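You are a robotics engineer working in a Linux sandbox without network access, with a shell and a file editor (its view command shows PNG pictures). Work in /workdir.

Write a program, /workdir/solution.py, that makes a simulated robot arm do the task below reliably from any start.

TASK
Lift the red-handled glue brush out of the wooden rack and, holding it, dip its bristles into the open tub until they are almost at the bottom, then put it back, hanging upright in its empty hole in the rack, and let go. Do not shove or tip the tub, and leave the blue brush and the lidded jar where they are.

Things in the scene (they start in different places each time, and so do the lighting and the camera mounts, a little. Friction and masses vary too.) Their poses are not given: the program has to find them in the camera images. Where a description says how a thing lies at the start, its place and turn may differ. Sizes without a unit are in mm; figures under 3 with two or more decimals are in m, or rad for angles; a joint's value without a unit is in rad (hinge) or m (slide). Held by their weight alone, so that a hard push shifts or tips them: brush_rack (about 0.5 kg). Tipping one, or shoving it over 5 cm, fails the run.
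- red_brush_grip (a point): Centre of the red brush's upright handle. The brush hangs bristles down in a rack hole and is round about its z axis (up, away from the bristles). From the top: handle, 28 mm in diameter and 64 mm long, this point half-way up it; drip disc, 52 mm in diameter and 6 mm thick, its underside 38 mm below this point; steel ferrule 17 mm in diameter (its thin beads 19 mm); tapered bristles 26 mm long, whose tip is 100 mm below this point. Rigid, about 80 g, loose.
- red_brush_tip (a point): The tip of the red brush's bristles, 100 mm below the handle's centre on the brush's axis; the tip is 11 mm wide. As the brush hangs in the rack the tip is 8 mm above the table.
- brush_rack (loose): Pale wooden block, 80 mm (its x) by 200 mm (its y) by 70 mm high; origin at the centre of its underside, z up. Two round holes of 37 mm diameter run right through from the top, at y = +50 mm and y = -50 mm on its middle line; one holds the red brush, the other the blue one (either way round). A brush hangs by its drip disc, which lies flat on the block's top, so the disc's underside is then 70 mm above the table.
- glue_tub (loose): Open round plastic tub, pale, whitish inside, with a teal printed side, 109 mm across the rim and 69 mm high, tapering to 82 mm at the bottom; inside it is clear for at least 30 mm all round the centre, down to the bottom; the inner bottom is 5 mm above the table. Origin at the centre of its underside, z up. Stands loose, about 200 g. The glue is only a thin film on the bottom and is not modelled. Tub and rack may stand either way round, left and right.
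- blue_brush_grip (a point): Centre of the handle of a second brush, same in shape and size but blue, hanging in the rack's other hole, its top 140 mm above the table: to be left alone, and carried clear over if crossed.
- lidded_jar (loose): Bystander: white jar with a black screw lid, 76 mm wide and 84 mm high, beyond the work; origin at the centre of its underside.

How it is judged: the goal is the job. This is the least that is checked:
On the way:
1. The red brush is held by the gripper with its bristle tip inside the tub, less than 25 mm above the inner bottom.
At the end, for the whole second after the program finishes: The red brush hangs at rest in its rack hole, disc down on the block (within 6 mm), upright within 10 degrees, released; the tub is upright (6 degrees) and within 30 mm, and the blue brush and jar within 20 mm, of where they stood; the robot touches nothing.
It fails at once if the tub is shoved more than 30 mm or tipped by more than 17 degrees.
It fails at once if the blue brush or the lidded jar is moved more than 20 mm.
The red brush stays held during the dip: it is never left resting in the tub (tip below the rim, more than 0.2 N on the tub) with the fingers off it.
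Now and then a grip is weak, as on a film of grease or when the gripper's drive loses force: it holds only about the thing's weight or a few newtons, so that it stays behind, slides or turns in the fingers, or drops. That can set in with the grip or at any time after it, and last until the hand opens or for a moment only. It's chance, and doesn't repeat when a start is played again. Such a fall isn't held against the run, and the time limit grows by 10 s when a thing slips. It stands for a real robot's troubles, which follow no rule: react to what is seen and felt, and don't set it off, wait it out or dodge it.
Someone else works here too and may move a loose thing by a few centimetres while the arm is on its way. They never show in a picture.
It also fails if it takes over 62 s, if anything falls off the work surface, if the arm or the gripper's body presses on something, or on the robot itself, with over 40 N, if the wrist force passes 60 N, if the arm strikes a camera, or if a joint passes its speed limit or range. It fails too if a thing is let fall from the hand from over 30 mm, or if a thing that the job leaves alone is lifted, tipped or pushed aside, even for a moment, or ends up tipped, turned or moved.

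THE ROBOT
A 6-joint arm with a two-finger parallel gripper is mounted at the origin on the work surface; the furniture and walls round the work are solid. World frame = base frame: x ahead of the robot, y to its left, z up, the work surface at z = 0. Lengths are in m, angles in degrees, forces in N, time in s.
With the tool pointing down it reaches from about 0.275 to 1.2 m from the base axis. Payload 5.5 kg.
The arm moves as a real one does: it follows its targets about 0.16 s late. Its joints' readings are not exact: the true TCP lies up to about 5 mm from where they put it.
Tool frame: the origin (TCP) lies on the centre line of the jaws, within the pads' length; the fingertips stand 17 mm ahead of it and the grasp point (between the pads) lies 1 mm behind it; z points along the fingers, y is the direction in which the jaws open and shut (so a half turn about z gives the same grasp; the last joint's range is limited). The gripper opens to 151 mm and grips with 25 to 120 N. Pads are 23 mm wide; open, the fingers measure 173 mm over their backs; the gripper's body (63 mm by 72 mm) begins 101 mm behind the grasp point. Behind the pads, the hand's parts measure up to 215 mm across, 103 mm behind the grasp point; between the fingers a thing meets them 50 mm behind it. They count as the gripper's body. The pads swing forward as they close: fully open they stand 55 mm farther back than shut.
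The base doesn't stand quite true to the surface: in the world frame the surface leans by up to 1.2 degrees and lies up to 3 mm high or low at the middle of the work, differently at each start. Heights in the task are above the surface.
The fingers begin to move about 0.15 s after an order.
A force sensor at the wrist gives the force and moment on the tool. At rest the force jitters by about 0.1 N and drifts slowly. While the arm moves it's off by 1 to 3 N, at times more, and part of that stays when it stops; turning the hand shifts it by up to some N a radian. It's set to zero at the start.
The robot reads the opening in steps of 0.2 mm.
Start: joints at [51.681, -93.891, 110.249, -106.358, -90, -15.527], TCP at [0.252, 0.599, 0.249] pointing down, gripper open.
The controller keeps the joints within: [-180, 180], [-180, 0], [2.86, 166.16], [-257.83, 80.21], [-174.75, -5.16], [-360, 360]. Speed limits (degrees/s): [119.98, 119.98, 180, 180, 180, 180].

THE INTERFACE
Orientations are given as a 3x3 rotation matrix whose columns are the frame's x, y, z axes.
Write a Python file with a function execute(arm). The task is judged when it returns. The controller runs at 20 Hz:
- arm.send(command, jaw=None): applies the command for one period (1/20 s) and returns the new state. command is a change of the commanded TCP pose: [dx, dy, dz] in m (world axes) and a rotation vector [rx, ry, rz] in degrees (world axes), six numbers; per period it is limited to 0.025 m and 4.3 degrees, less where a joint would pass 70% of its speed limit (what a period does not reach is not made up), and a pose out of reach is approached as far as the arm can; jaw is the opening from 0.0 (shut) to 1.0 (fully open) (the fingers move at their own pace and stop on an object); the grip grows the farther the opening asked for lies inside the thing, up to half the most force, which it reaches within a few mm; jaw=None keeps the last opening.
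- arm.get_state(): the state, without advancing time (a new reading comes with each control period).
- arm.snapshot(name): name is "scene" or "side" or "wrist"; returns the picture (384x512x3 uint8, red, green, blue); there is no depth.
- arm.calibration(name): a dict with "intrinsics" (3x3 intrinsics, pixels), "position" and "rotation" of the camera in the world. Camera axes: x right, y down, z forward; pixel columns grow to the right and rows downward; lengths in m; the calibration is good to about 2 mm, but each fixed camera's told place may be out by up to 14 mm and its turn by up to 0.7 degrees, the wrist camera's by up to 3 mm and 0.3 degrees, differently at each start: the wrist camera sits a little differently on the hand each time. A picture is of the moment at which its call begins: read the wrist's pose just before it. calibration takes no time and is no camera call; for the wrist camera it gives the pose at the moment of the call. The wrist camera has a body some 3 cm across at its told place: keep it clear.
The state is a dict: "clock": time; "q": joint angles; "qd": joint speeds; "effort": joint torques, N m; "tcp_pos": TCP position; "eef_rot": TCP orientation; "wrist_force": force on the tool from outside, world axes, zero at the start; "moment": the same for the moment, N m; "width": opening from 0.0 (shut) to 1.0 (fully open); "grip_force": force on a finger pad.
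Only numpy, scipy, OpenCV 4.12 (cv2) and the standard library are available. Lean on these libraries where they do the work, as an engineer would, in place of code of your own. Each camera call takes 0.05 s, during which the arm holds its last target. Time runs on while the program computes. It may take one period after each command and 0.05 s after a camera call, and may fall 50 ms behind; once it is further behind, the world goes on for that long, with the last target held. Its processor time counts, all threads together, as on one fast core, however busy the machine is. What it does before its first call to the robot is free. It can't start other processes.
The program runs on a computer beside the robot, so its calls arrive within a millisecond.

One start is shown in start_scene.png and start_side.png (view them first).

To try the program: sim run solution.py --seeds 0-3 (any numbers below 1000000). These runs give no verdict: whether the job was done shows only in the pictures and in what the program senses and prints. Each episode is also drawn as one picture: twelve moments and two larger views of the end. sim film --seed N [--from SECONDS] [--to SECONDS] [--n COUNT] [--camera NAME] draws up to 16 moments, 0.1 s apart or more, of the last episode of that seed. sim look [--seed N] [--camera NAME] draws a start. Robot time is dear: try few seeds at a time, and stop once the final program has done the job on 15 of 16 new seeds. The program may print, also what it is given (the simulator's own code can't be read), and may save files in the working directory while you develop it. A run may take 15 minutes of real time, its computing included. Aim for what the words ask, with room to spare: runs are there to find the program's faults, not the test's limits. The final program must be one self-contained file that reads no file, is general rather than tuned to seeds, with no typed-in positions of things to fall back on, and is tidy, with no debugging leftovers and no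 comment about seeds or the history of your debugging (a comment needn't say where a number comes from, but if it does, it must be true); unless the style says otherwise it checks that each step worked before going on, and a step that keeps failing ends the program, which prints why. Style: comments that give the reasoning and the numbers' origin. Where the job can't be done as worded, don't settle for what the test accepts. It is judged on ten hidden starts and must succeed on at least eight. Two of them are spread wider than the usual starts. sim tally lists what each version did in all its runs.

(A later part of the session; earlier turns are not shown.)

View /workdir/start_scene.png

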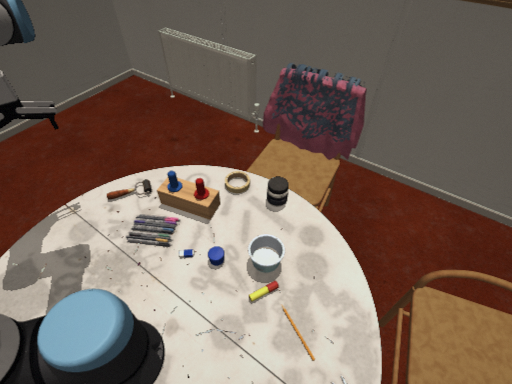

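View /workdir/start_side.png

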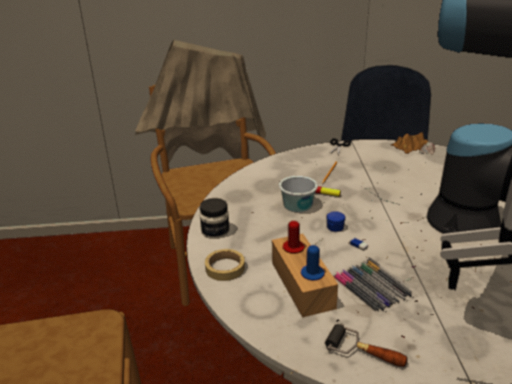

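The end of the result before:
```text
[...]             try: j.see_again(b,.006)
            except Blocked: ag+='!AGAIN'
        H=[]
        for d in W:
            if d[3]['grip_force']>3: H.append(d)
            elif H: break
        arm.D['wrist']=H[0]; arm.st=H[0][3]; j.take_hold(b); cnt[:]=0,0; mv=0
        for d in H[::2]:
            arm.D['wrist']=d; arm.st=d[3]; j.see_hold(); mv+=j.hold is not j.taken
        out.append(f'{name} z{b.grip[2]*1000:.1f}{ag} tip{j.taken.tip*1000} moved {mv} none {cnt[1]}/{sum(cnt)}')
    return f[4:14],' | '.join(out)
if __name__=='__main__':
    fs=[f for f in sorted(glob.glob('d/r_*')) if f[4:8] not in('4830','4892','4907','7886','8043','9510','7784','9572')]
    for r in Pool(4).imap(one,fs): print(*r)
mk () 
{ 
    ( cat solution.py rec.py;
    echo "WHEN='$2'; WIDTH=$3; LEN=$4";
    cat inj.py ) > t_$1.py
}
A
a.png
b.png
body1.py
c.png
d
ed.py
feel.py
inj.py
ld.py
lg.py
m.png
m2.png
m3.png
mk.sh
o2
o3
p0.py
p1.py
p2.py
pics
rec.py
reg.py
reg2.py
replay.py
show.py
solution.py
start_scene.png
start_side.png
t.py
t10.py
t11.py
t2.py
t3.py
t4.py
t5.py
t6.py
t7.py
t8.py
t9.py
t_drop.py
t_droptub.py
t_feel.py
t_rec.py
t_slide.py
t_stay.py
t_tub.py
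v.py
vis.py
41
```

```bash
cd /workdir && awk 'length>100' solution.py; sed -n 880,902p solution.py; tail -32 solution.py; sim run solution.py --seeds 2000
```

```bash
cd /workdir && cat inj.py; . ./mk.sh; mk stay "dh<0.02 and tip[2]<0.02" 28.2 999; sim run t_stay.py --seeds 2001
```

```text
        # With the hand turned round, the camera's mounting error counts twice.
        shift = across * ((self.see_again(brush, 0.014).grip - brush.grip) @ across)
        try:
            self.robot.move((start + pos) / 2 + shift, speed=0.06, limit=5.0, settle=False)
            self.robot.move(pos + shift, speed=WARY_SPEED, limit=5.0)
        except Blocked:
            if np.linalg.norm(self.robot.pos - pos) > 0.009:  # else the pads reach far enough
                raise
        return brush._replace(grip=brush.grip + shift)

    def clearance(self, pos, turn, ground, into_tub=False):
        """Roughly the gaps from the hand at a pose to rack, blue brush, tub, jar and ground."""
        camera = self.robot.camera + 0.02 * np.r_[np.eye(3), -np.eye(3)]
        points = np.reshape(pos, (-1, 1, 3)) + np.r_[HAND, camera] @ hand_frame(*turn).T
        points = points.reshape(-1, 3)

        def radius(centre):
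            return np.linalg.norm(points[:, :2] - centre[:2], axis=1)

        rack = self.rack
        beside_rack = (np.abs((points - rack.centre) @ rack.axes.T) - RACK_HALF).max(1)
        beside_tub = radius(self.tub) - RIM_RADIUS
        things = (  # (distance to the side, top); the jar's place is known less well
        self.move_tip(self.rack.hole + 0.04 * UP, speed=0.15, watch=self.see_hold)
        if near:
            moved = self.see_rack(self.see_hold())
            if (moved is None and far) or (moved is not None and moved > 0.008):
                return False
        if angle(self.robot.rot @ self.hold.axis, UP) > np.radians(6):  # it turned on the way
            return False
        self.move_tip(self.rack.hole + 0.010 * UP, speed=0.08, watch=self.see_hold, settle=False)
        self.move_tip(self.rack.hole - 0.006 * UP, speed=WARY_SPEED, limit=4.0, settle=False)
        return True

    def lower_into_hole(self):
        """Lower until the disc is felt on the block."""
        seat = np.r_[self.tip()[:2], self.rack.hole[2] + DISC_DROP - TIP_DROP]
        try:
            if self.tip()[2] > seat[2] + 0.005:
                self.move_tip(seat + 0.005 * UP, speed=WARY_SPEED, limit=6.0, settle=False)
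            self.move_tip(seat - 0.012 * UP, speed=FEEL_SPEED, limit=3.0)
        except Blocked:
            pass
        # A weak grip lets the handle slide instead of passing on the force, so the verdict
        # comes from where the disc stopped. After a slip that is known to about 8 mm.
        self.see_hold()
        if abs(self.tip()[2] - seat[2]) > 0.010:
            raise Blocked("the disc did not come to rest on the block")


def execute(arm):
    try:
        Job(arm).run()
    except (Failure, Blocked, Dropped) as why:
        print(f"stopping: {why}")
seed 2000: ran (29.49 s, 0.29 s of it while the program computed)
  peaks (forces smoothed over 0.04 s; joint_speed as a share of its limit): {'wrist_N': 16.03, 'joint_speed': 0.46}
  printed:
      7.2 s  gripped the brush with 60 N
     14.6 s  the tip is 9 mm above the tub's bottom
     26.6 s  hung the brush up
     28.2 s  done: the brush has been dipped and hangs in its hole
seed 2000 drawn, picture: /workdir/pics/film_77_2000.png
1 run
```

```text

# ---- fault injection (development only)
_F={'on':False,'left':0,'used':False,'t0':None}
_send0=_Rec.send
def _send(s,c,jaw=None):
    st=s.arm.get_state(); J=_F.get('job')
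    if not _F['used'] and J is not None and J.taken is not None and st['grip_force']>40:
        tip=J.tip(); dt=np.linalg.norm((tip-J.tub)[:2]); dh=np.linalg.norm((tip-J.rack.hole)[:2])
        if eval(WHEN): _F.update(used=True,left=LEN); print('INJECT at',round(st['clock'],2),tip)
    if _F['left']>0:
        _F['left']-=1
        if jaw*151>30: _F['left']=0
        else: jaw=WIDTH/151
    return _send0(s,c,jaw)
_Rec.send=_send
_sv=Job.survey
def _s2(self): _sv(self); _F['job']=self
Job.survey=_s2
_pg=Job.plan_grip
def _pg2(self,b):
    print('  brush',b,'tub',self.tub,'jar',self.jar,self.rack); r=_pg(self,b); print('  plan',r[0],np.degrees(r[1]),self.clearance(r[0],r[1],0)); return r
Job.plan_grip=_pg2
_lh=Job.lower_into_hole
def _lh2(self):
    print('  into hole',self.hold,np.degrees(self.robot.turn)); _lh(self); print('  seat err',(self.tip()[2]-self.rack.hole[2]+.062)*1000)
Job.lower_into_hole=_lh2
seed 2001: ran (45.53 s, 1.08 s of it while the program computed)
  peaks (forces smoothed over 0.04 s; joint_speed as a share of its limit): {'wrist_N': 8.99, 'joint_speed': 0.44}
  printed:
      7.0 s  gripped the brush with 5 N
      7.2 s  the grip has lost its force; taking the brush to the rack
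      into hole Brush(grip=array([-0.0008, -0.0029,  0.0004]), axis=array([-0.0006,  0.0004, -1.    ])) [108.4349   0.    ]
      seat err 0.5053093542724263
     10.3 s  hung the brush up
    INJECT at 14.89 [ 0.5307 -0.1818  0.0185]
     15.1 s  gripped the brush with 0 N
     15.2 s  the grip has lost its force; taking the brush to the rack
      into hole Brush(grip=array([-0.0009, -0.0027,  0.0002]), axis=array([-0.0003,  0.0002, -1.    ])) [108.4349   0.    ]
      seat err -0.20405887747686202
     18.3 s  hung the brush up
     23.1 s  gripped the brush with 60 N
     30.4 s  the tip is 9 mm above the tub's bottom
      into hole Brush(grip=array([-0.0011, -0.0029,  0.0005]), axis=array([-0.0008,  0.0006, -1.    ])) [108.4349   0.    ]
      seat err 0.5303279689243823
     41.9 s  hung the brush up
     43.6 s  done: the brush has been dipped and hangs in its hole
    /workdir/d/r_2335176196.pkl
seed 2001 drawn, picture: /workdir/pics/film_78_2001.png
1 run
```

```bash
cd /workdir && md5sum solution.py && sim run solution.py --seeds 3000-3007
```

```text
19753f6dda852508d1a340bc295e1825  solution.py
seed 3000: ran (29.11 s, 0.46 s of it while the program computed)
  peaks (forces smoothed over 0.04 s; joint_speed as a share of its limit): {'wrist_N': 11.45, 'joint_speed': 0.45}
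  printed:
      7.2 s  gripped the brush with 59 N
     14.4 s  the tip is 9 mm above the tub's bottom
     26.1 s  hung the brush up
     27.8 s  done: the brush has been dipped and hangs in its hole
seed 3001: ran (30.17 s, 0.42 s of it while the program computed)
  peaks (forces smoothed over 0.04 s; joint_speed as a share of its limit): {'wrist_N': 11.05, 'joint_speed': 0.43}
  printed:
      7.4 s  gripped the brush with 60 N
     15.2 s  the tip is 9 mm above the tub's bottom
     27.2 s  hung the brush up
     28.9 s  done: the brush has been dipped and hangs in its hole
seed 3002: ran (27.81 s, 0.31 s of it while the program computed)
  peaks (forces smoothed over 0.04 s; joint_speed as a share of its limit): {'wrist_N': 10.37, 'joint_speed': 0.44}
  printed:
      6.8 s  gripped the brush with 59 N
     13.5 s  the tip is 9 mm above the tub's bottom
     24.9 s  hung the brush up
     26.5 s  done: the brush has been dipped and hangs in its hole
seed 3003: ran (62.56 s, 0.31 s of it while the program computed)
  peaks (forces smoothed over 0.04 s; joint_speed as a share of its limit): {'wrist_N': 12.22, 'joint_speed': 0.36}
  printed:
      6.3 s  gripped the brush with 60 N
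     11.5 s  the grip has lost its force; taking the brush to the rack
     25.1 s  hung the brush up
     30.0 s  gripped the brush with 8 N
     30.1 s  the grip has lost its force; taking the brush to the rack
     33.1 s  hung the brush up
     37.9 s  gripped the brush with 60 N
     46.1 s  the tip is 9 mm above the tub's bottom
     59.6 s  hung the brush up
     61.3 s  done: the brush has been dipped and hangs in its hole
seed 3004: ran (29.3 s, 0.25 s of it while the program computed)
  peaks (forces smoothed over 0.04 s; joint_speed as a share of its limit): {'wrist_N': 9.31, 'joint_speed': 0.37}
  printed:
      6.2 s  gripped the brush with 59 N
     14.6 s  the tip is 9 mm above the tub's bottom
     26.4 s  hung the brush up
     28.0 s  done: the brush has been dipped and hangs in its hole
seed 3005: ran (28.96 s, 0.21 s of it while the program computed)
  peaks (forces smoothed over 0.04 s; joint_speed as a share of its limit): {'wrist_N': 9.11, 'joint_speed': 0.41}
  printed:
      7.0 s  gripped the brush with 60 N
     14.3 s  the tip is 9 mm above the tub's bottom
     26.1 s  hung the brush up
     27.7 s  done: the brush has been dipped and hangs in its hole
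seed 3006: ran (31.51 s, 0.31 s of it while the program computed)
  peaks (forces smoothed over 0.04 s; joint_speed as a share of its limit): {'wrist_N': 8.93, 'joint_speed': 0.49}
  printed:
      7.5 s  gripped the brush with 60 N
     15.8 s  the tip is 9 mm above the tub's bottom
     28.6 s  hung the brush up
     30.2 s  done: the brush has been dipped and hangs in its hole
seed 3007: ran (30.9 s, 0.2 s of it while the program computed)
  peaks (forces smoothed over 0.04 s; joint_speed as a share of its limit): {'wrist_N': 8.48, 'joint_speed': 0.48}
  printed:
      7.1 s  gripped the brush with 60 N
     15.3 s  the tip is 9 mm above the tub's bottom
     28.0 s  hung the brush up
     29.6 s  done: the brush has been dipped and hangs in its hole
seed 3000 drawn, picture: /workdir/pics/film_86_3000.png
seed 3001 drawn, picture: /workdir/pics/film_86_3001.png
seed 3002 drawn, picture: /workdir/pics/film_86_3002.png
seed 3003 drawn, picture: /workdir/pics/film_86_3003.png
seed 3004 drawn, picture: /workdir/pics/film_86_3004.png
seed 3005 drawn, picture: /workdir/pics/film_86_3005.png
seed 3006 drawn, picture: /workdir/pics/film_86_3006.png
seed 3007 drawn, picture: /workdir/pics/film_86_3007.png
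8 run
```

```bash
cd /workdir && sim tally | tail -60
```

View /workdir/pics/film_86_3003.png

```text
versions 1-10: 30 runs
version 11, t_droptub.py: 1 runs, on seeds 18; peak wrist force 10 N, highest fall 58 mm, largest shift of a thing to be left alone 3 mm
version 12, t_rec.py: 12 runs, on seeds 20-31; peak wrist force 19 N, highest fall 0 mm, largest shift of a thing to be left alone 0 mm
version 13, t_slide.py: 1 runs, on seeds 32; peak wrist force 17 N, highest fall 0 mm, largest shift of a thing to be left alone 0 mm
version 14, t_droptub.py: 1 runs, on seeds 18; peak wrist force 12 N, highest fall 77 mm, largest shift of a thing to be left alone 2 mm
version 15, t_stay.py: 1 runs, on seeds 33; peak wrist force 13 N, highest fall 0 mm, largest shift of a thing to be left alone 0 mm
version 16, t_droptub.py: 1 runs, on seeds 18; peak wrist force 16 N, highest fall 58 mm, largest shift of a thing to be left alone 2 mm
version 17, solution.py: 16 runs, on seeds 1000-1015; peak wrist force 20 N, highest fall 0 mm, largest shift of a thing to be left alone 0 mm
version 18, t_rec.py: 2 runs, on seeds 1011,1014; peak wrist force 8 N, highest fall 0 mm, largest shift of a thing to be left alone 0 mm
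version 19, solution.py: 10 runs, on seeds 1011,1014,2000-2007; peak wrist force 23 N, highest fall 0 mm, largest shift of a thing to be left alone 0 mm
version 20, t_rec.py: 1 runs, on seeds 2000; peak wrist force 57 N, highest fall 0 mm, largest shift of a thing to be left alone 0 mm
version 21, solution.py as it stands: 9 runs, on seeds 2000,3000-3007; peak wrist force 16 N, highest fall 0 mm, largest shift of a thing to be left alone 0 mm
version 22, t_stay.py: 1 runs, on seeds 2001; peak wrist force 9 N, highest fall 0 mm, largest shift of a thing to be left alone 0 mm
```

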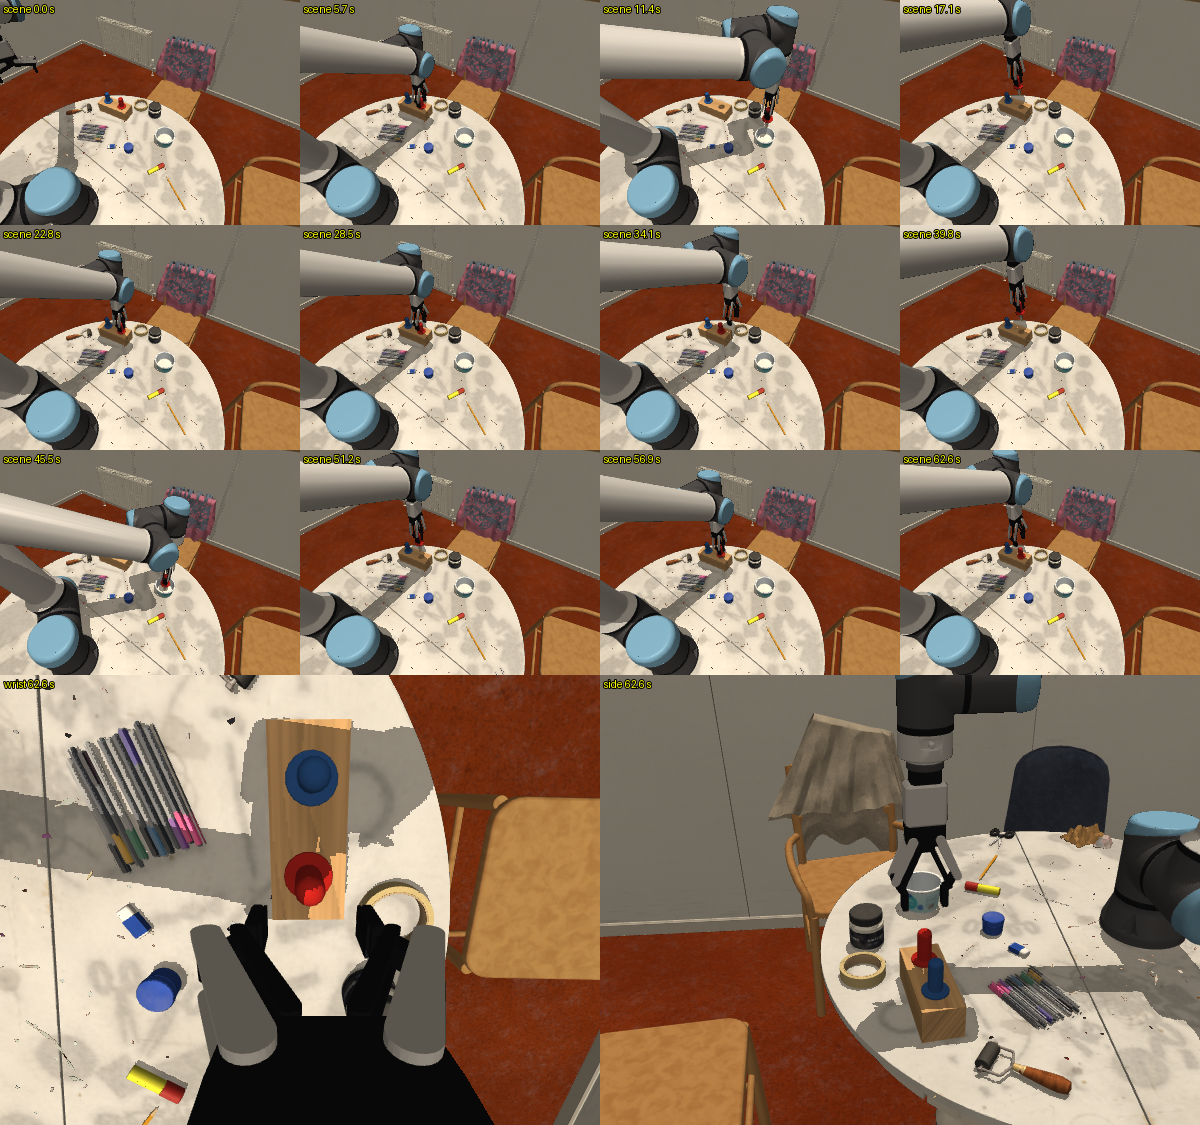

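```bash
cd /workdir && sim run solution.py --seeds 3008-3015
```

```text
seed 3008: ran (28.49 s, 0.34 s of it while the program computed)
  peaks (forces smoothed over 0.04 s; joint_speed as a share of its limit): {'wrist_N': 9.06, 'joint_speed': 0.4}
  printed:
      6.4 s  gripped the brush with 60 N
     14.3 s  the tip is 9 mm above the tub's bottom
     25.5 s  hung the brush up
     27.2 s  done: the brush has been dipped and hangs in its hole
seed 3009: ran (27.92 s, 0.12 s of it while the program computed)
  peaks (forces smoothed over 0.04 s; joint_speed as a share of its limit): {'wrist_N': 9.77, 'joint_speed': 0.4}
  printed:
      6.3 s  gripped the brush with 59 N
     14.0 s  the tip is 9 mm above the tub's bottom
     25.0 s  hung the brush up
     26.6 s  done: the brush has been dipped and hangs in its hole
seed 3010: ran (29.57 s, 0.33 s of it while the program computed)
  peaks (forces smoothed over 0.04 s; joint_speed as a share of its limit): {'wrist_N': 9.75, 'joint_speed': 0.45}
  printed:
      7.0 s  gripped the brush with 60 N
     14.6 s  the tip is 9 mm above the tub's bottom
     26.6 s  hung the brush up
     28.3 s  done: the brush has been dipped and hangs in its hole
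seed 3011: ran (29.23 s, 0.28 s of it while the program computed)
  peaks (forces smoothed over 0.04 s; joint_speed as a share of its limit): {'wrist_N': 10.12, 'joint_speed': 0.43}
  printed:
      6.7 s  gripped the brush with 59 N
     14.9 s  the tip is 9 mm above the tub's bottom
     26.3 s  hung the brush up
     27.9 s  done: the brush has been dipped and hangs in its hole
seed 3012: ran (28.98 s, 0.38 s of it while the program computed)
  peaks (forces smoothed over 0.04 s; joint_speed as a share of its limit): {'wrist_N': 9.07, 'joint_speed': 0.51}
  printed:
      7.1 s  gripped the brush with 59 N
     14.3 s  the tip is 9 mm above the tub's bottom
     26.0 s  hung the brush up
     27.7 s  done: the brush has been dipped and hangs in its hole
seed 3013: ran (29.11 s, 0.41 s of it while the program computed)
  peaks (forces smoothed over 0.04 s; joint_speed as a share of its limit): {'wrist_N': 9.65, 'joint_speed': 0.46}
  printed:
      7.4 s  gripped the brush with 59 N
     14.5 s  the tip is 9 mm above the tub's bottom
     26.2 s  hung the brush up
     27.8 s  done: the brush has been dipped and hangs in its hole
seed 3014: ran (29.45 s, 0.4 s of it while the program computed)
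  peaks (forces smoothed over 0.04 s; joint_speed as a share of its limit): {'wrist_N': 9.02, 'joint_speed': 0.45}
  printed:
      7.4 s  gripped the brush with 59 N
     14.7 s  the tip is 9 mm above the tub's bottom
     26.5 s  hung the brush up
     28.1 s  done: the brush has been dipped and hangs in its hole
seed 3015: ran (28.2 s, 0.2 s of it while the program computed)
  peaks (forces smoothed over 0.04 s; joint_speed as a share of its limit): {'wrist_N': 9.51, 'joint_speed': 0.43}
  printed:
      6.8 s  gripped the brush with 60 N
     13.8 s  the tip is 9 mm above the tub's bottom
     25.3 s  hung the brush up
     26.9 s  done: the brush has been dipped and hangs in its hole
seed 3008 drawn, picture: /workdir/pics/film_94_3008.png
seed 3009 drawn, picture: /workdir/pics/film_94_3009.png
seed 3010 drawn, picture: /workdir/pics/film_94_3010.png
seed 3011 drawn, picture: /workdir/pics/film_94_3011.png
seed 3012 drawn, picture: /workdir/pics/film_94_3012.png
seed 3013 drawn, picture: /workdir/pics/film_94_3013.png
seed 3014 drawn, picture: /workdir/pics/film_94_3014.png
seed 3015 drawn, picture: /workdir/pics/film_94_3015.png
8 run
```

```bash
cd /workdir && python3 -c "
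import cv2,glob,numpy as np
fs=sorted(glob.glob('pics/film_86_30*')+glob.glob('pics/film_94_30*'),key=lambda f:f[-8:])
T=[]
for f in fs:
    im=cv2.imread(f); t=cv2.resize(im[675:],(900,338),interpolation=cv2.INTER_AREA); cv2.putText(t,f[-8:-4],(10,60),0,1,(0,255,0),2); T.append(t)
for n,S in (('a.png',T[:8]),('b.png',T[8:])): cv2.imwrite(n,np.vstack([np.hstack(S[i:i+2]) for i in range(0,8,2)]))
"; sim tally | tail -3; md5sum solution.py; grep -nE "open\(|seed|pickle|imwrite|TODO|debug" solution.py; python3 -m pyflakes solution.py 2>&1 | head
```

View /workdir/a.png

View /workdir/b.png

```text
version 20, t_rec.py: 1 runs, on seeds 2000; peak wrist force 57 N, highest fall 0 mm, largest shift of a thing to be left alone 0 mm
version 21, solution.py as it stands: 17 runs, on seeds 2000,3000-3015; peak wrist force 16 N, highest fall 0 mm, largest shift of a thing to be left alone 0 mm
version 22, t_stay.py: 1 runs, on seeds 2001; peak wrist force 9 N, highest fall 0 mm, largest shift of a thing to be left alone 0 mm
19753f6dda852508d1a340bc295e1825  solution.py
```

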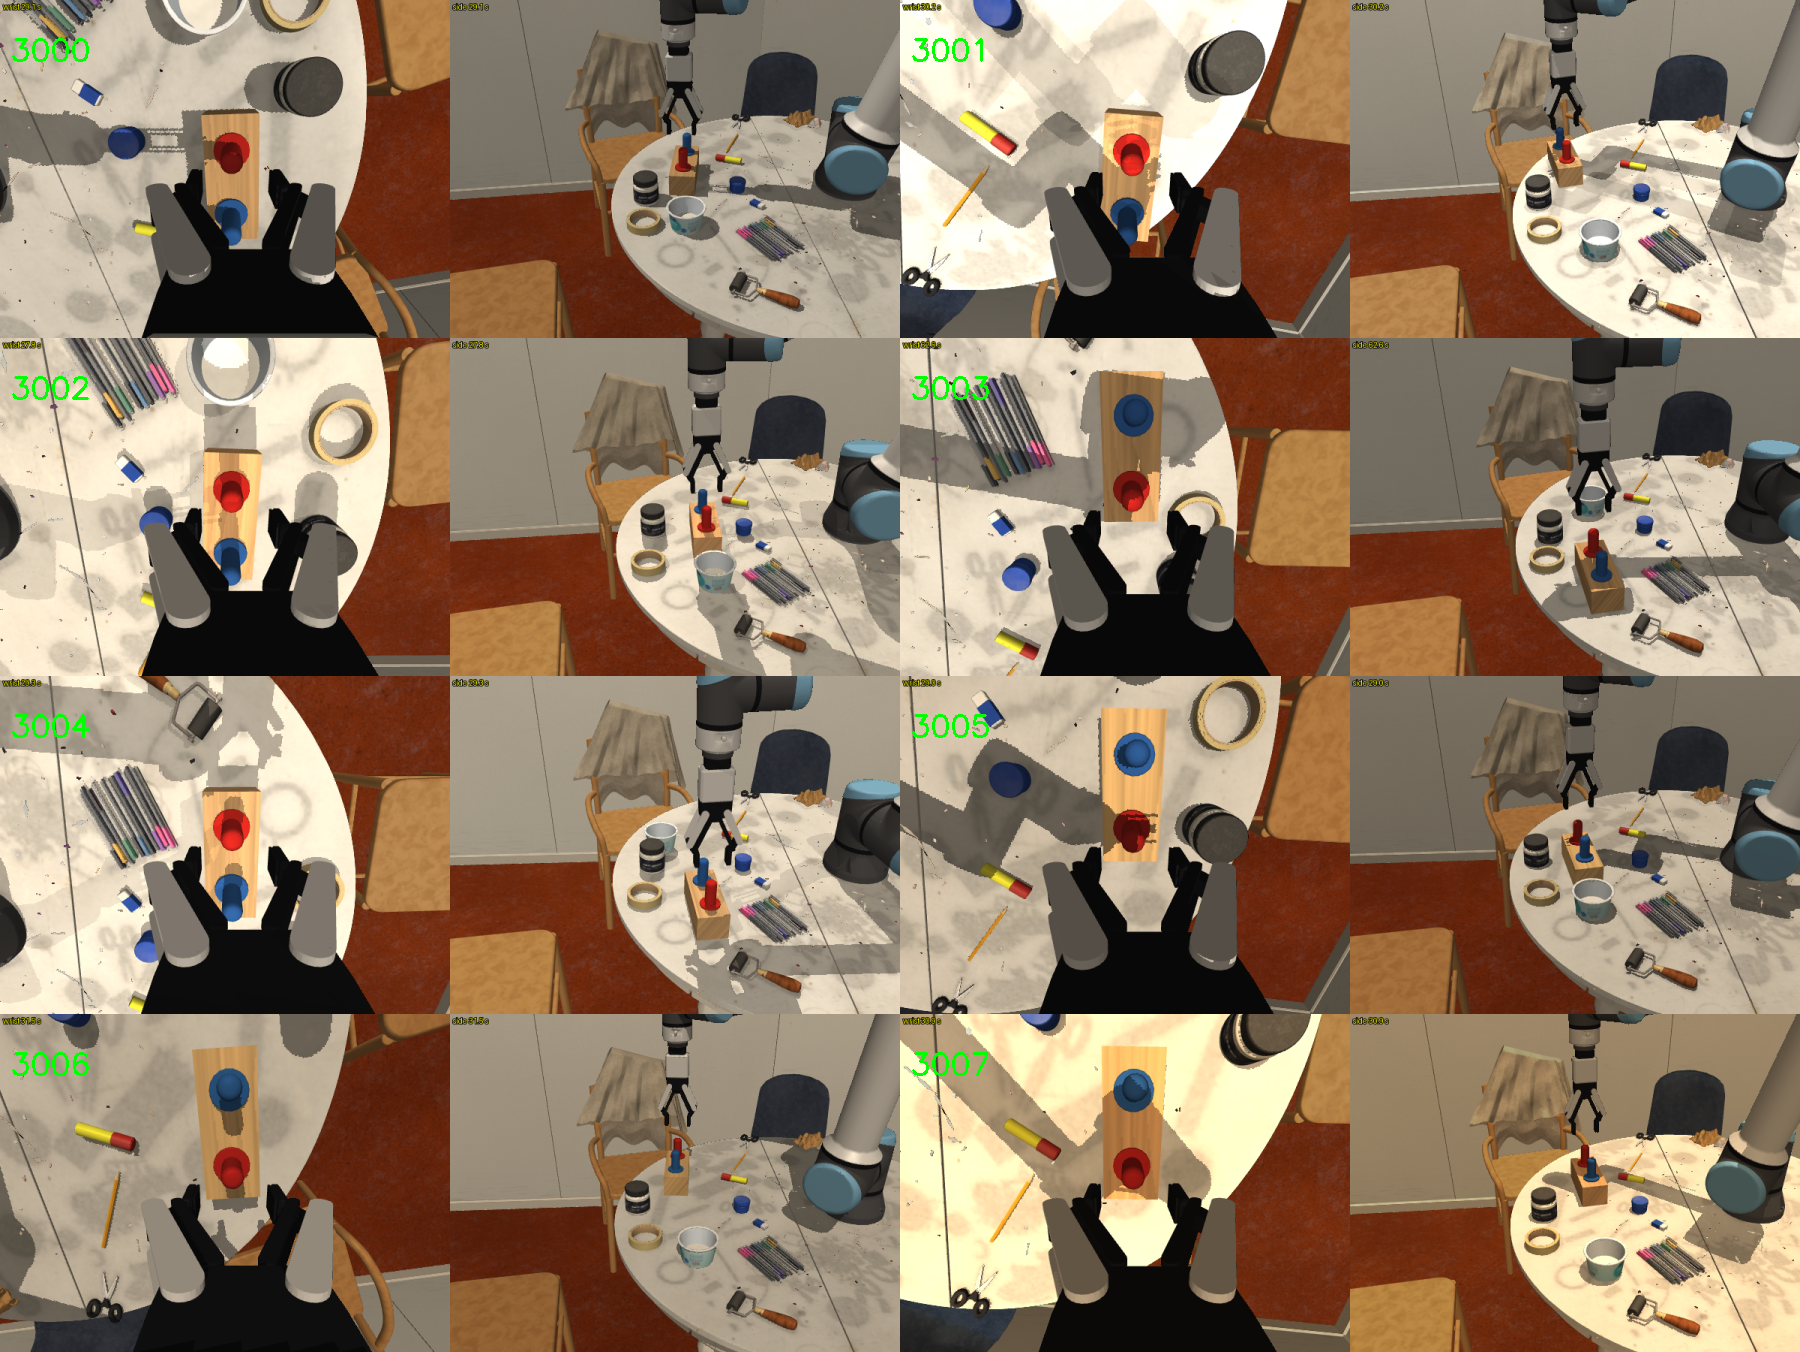

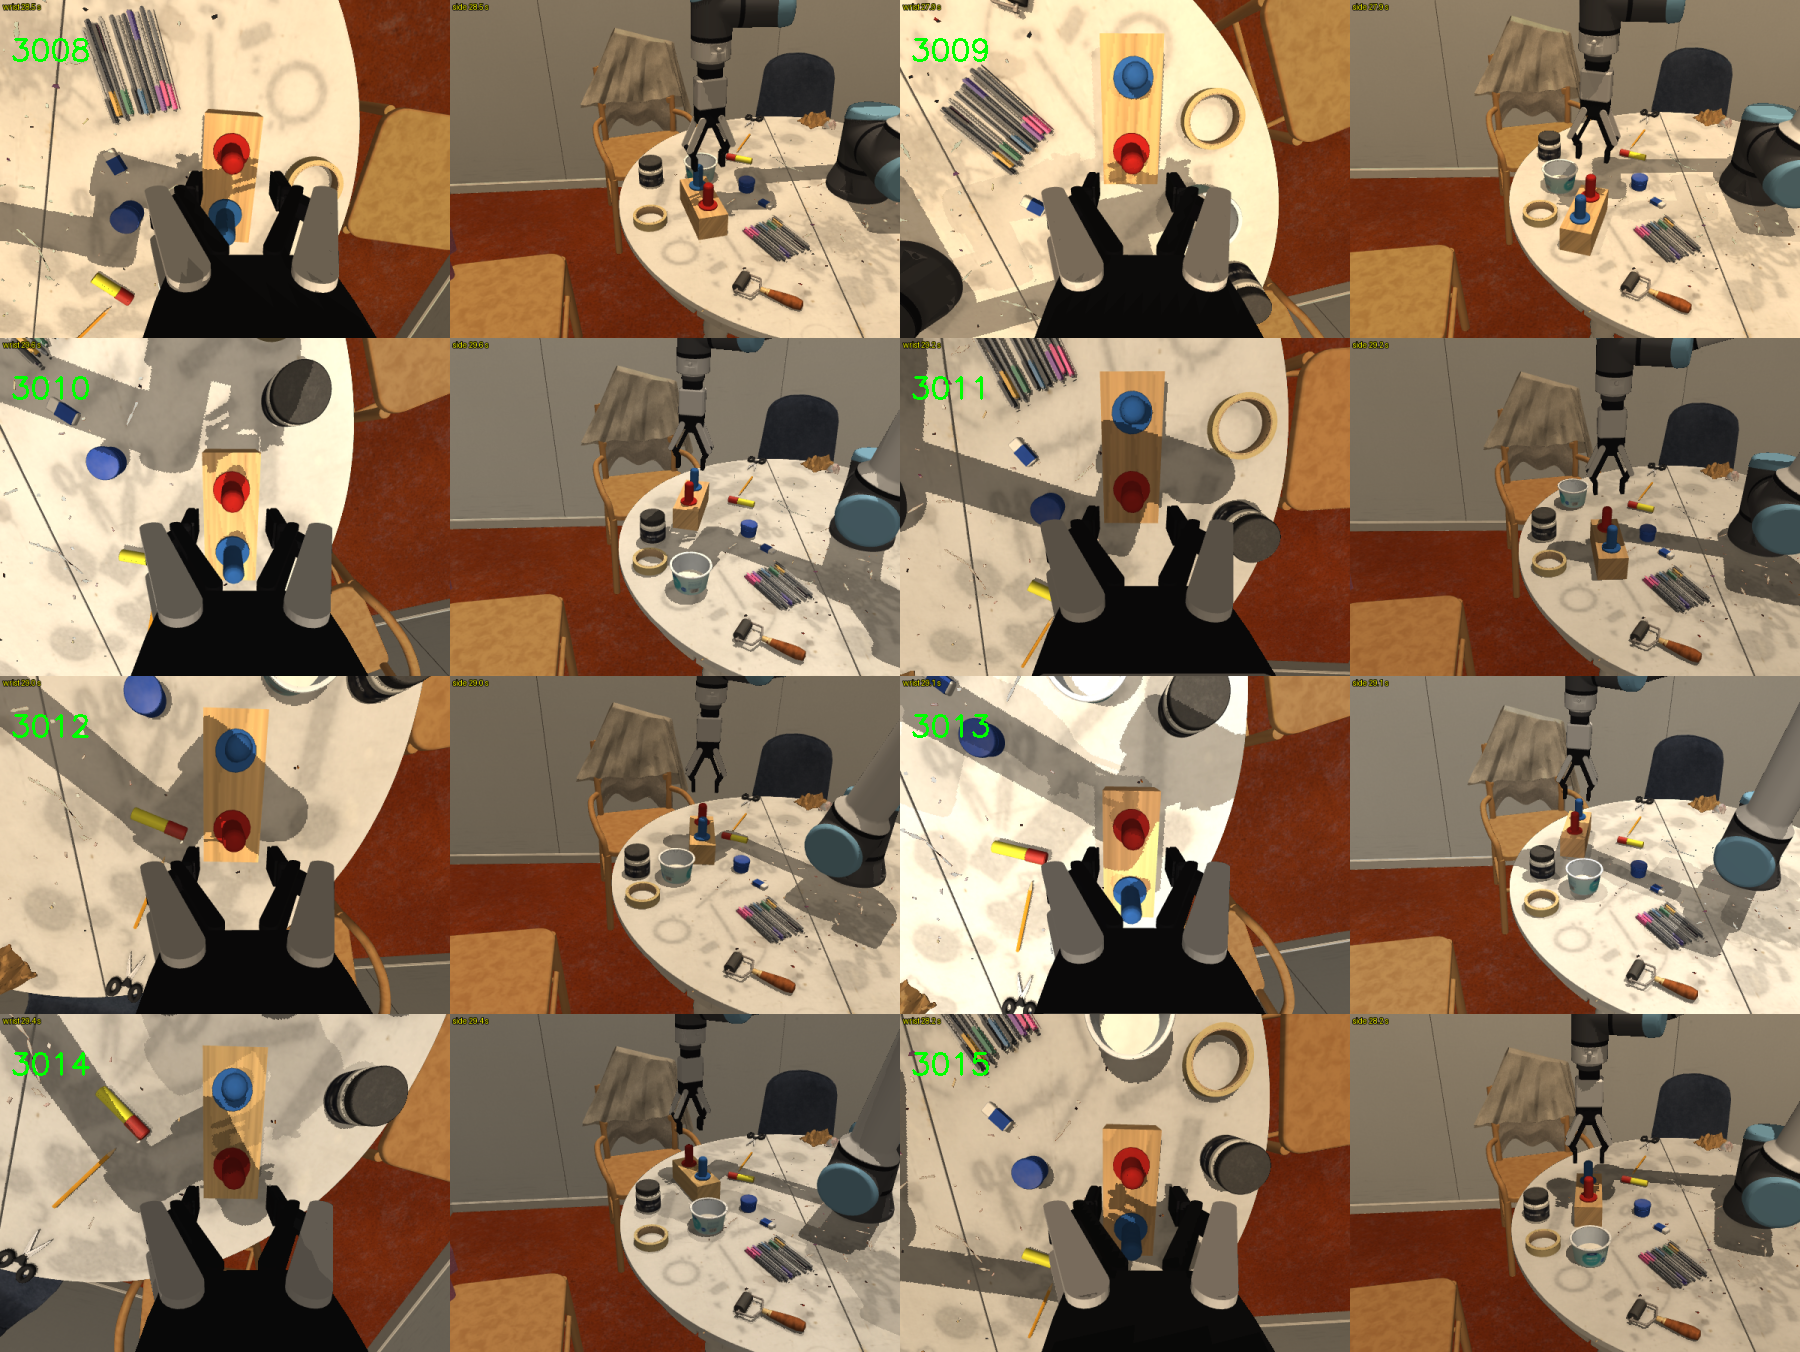

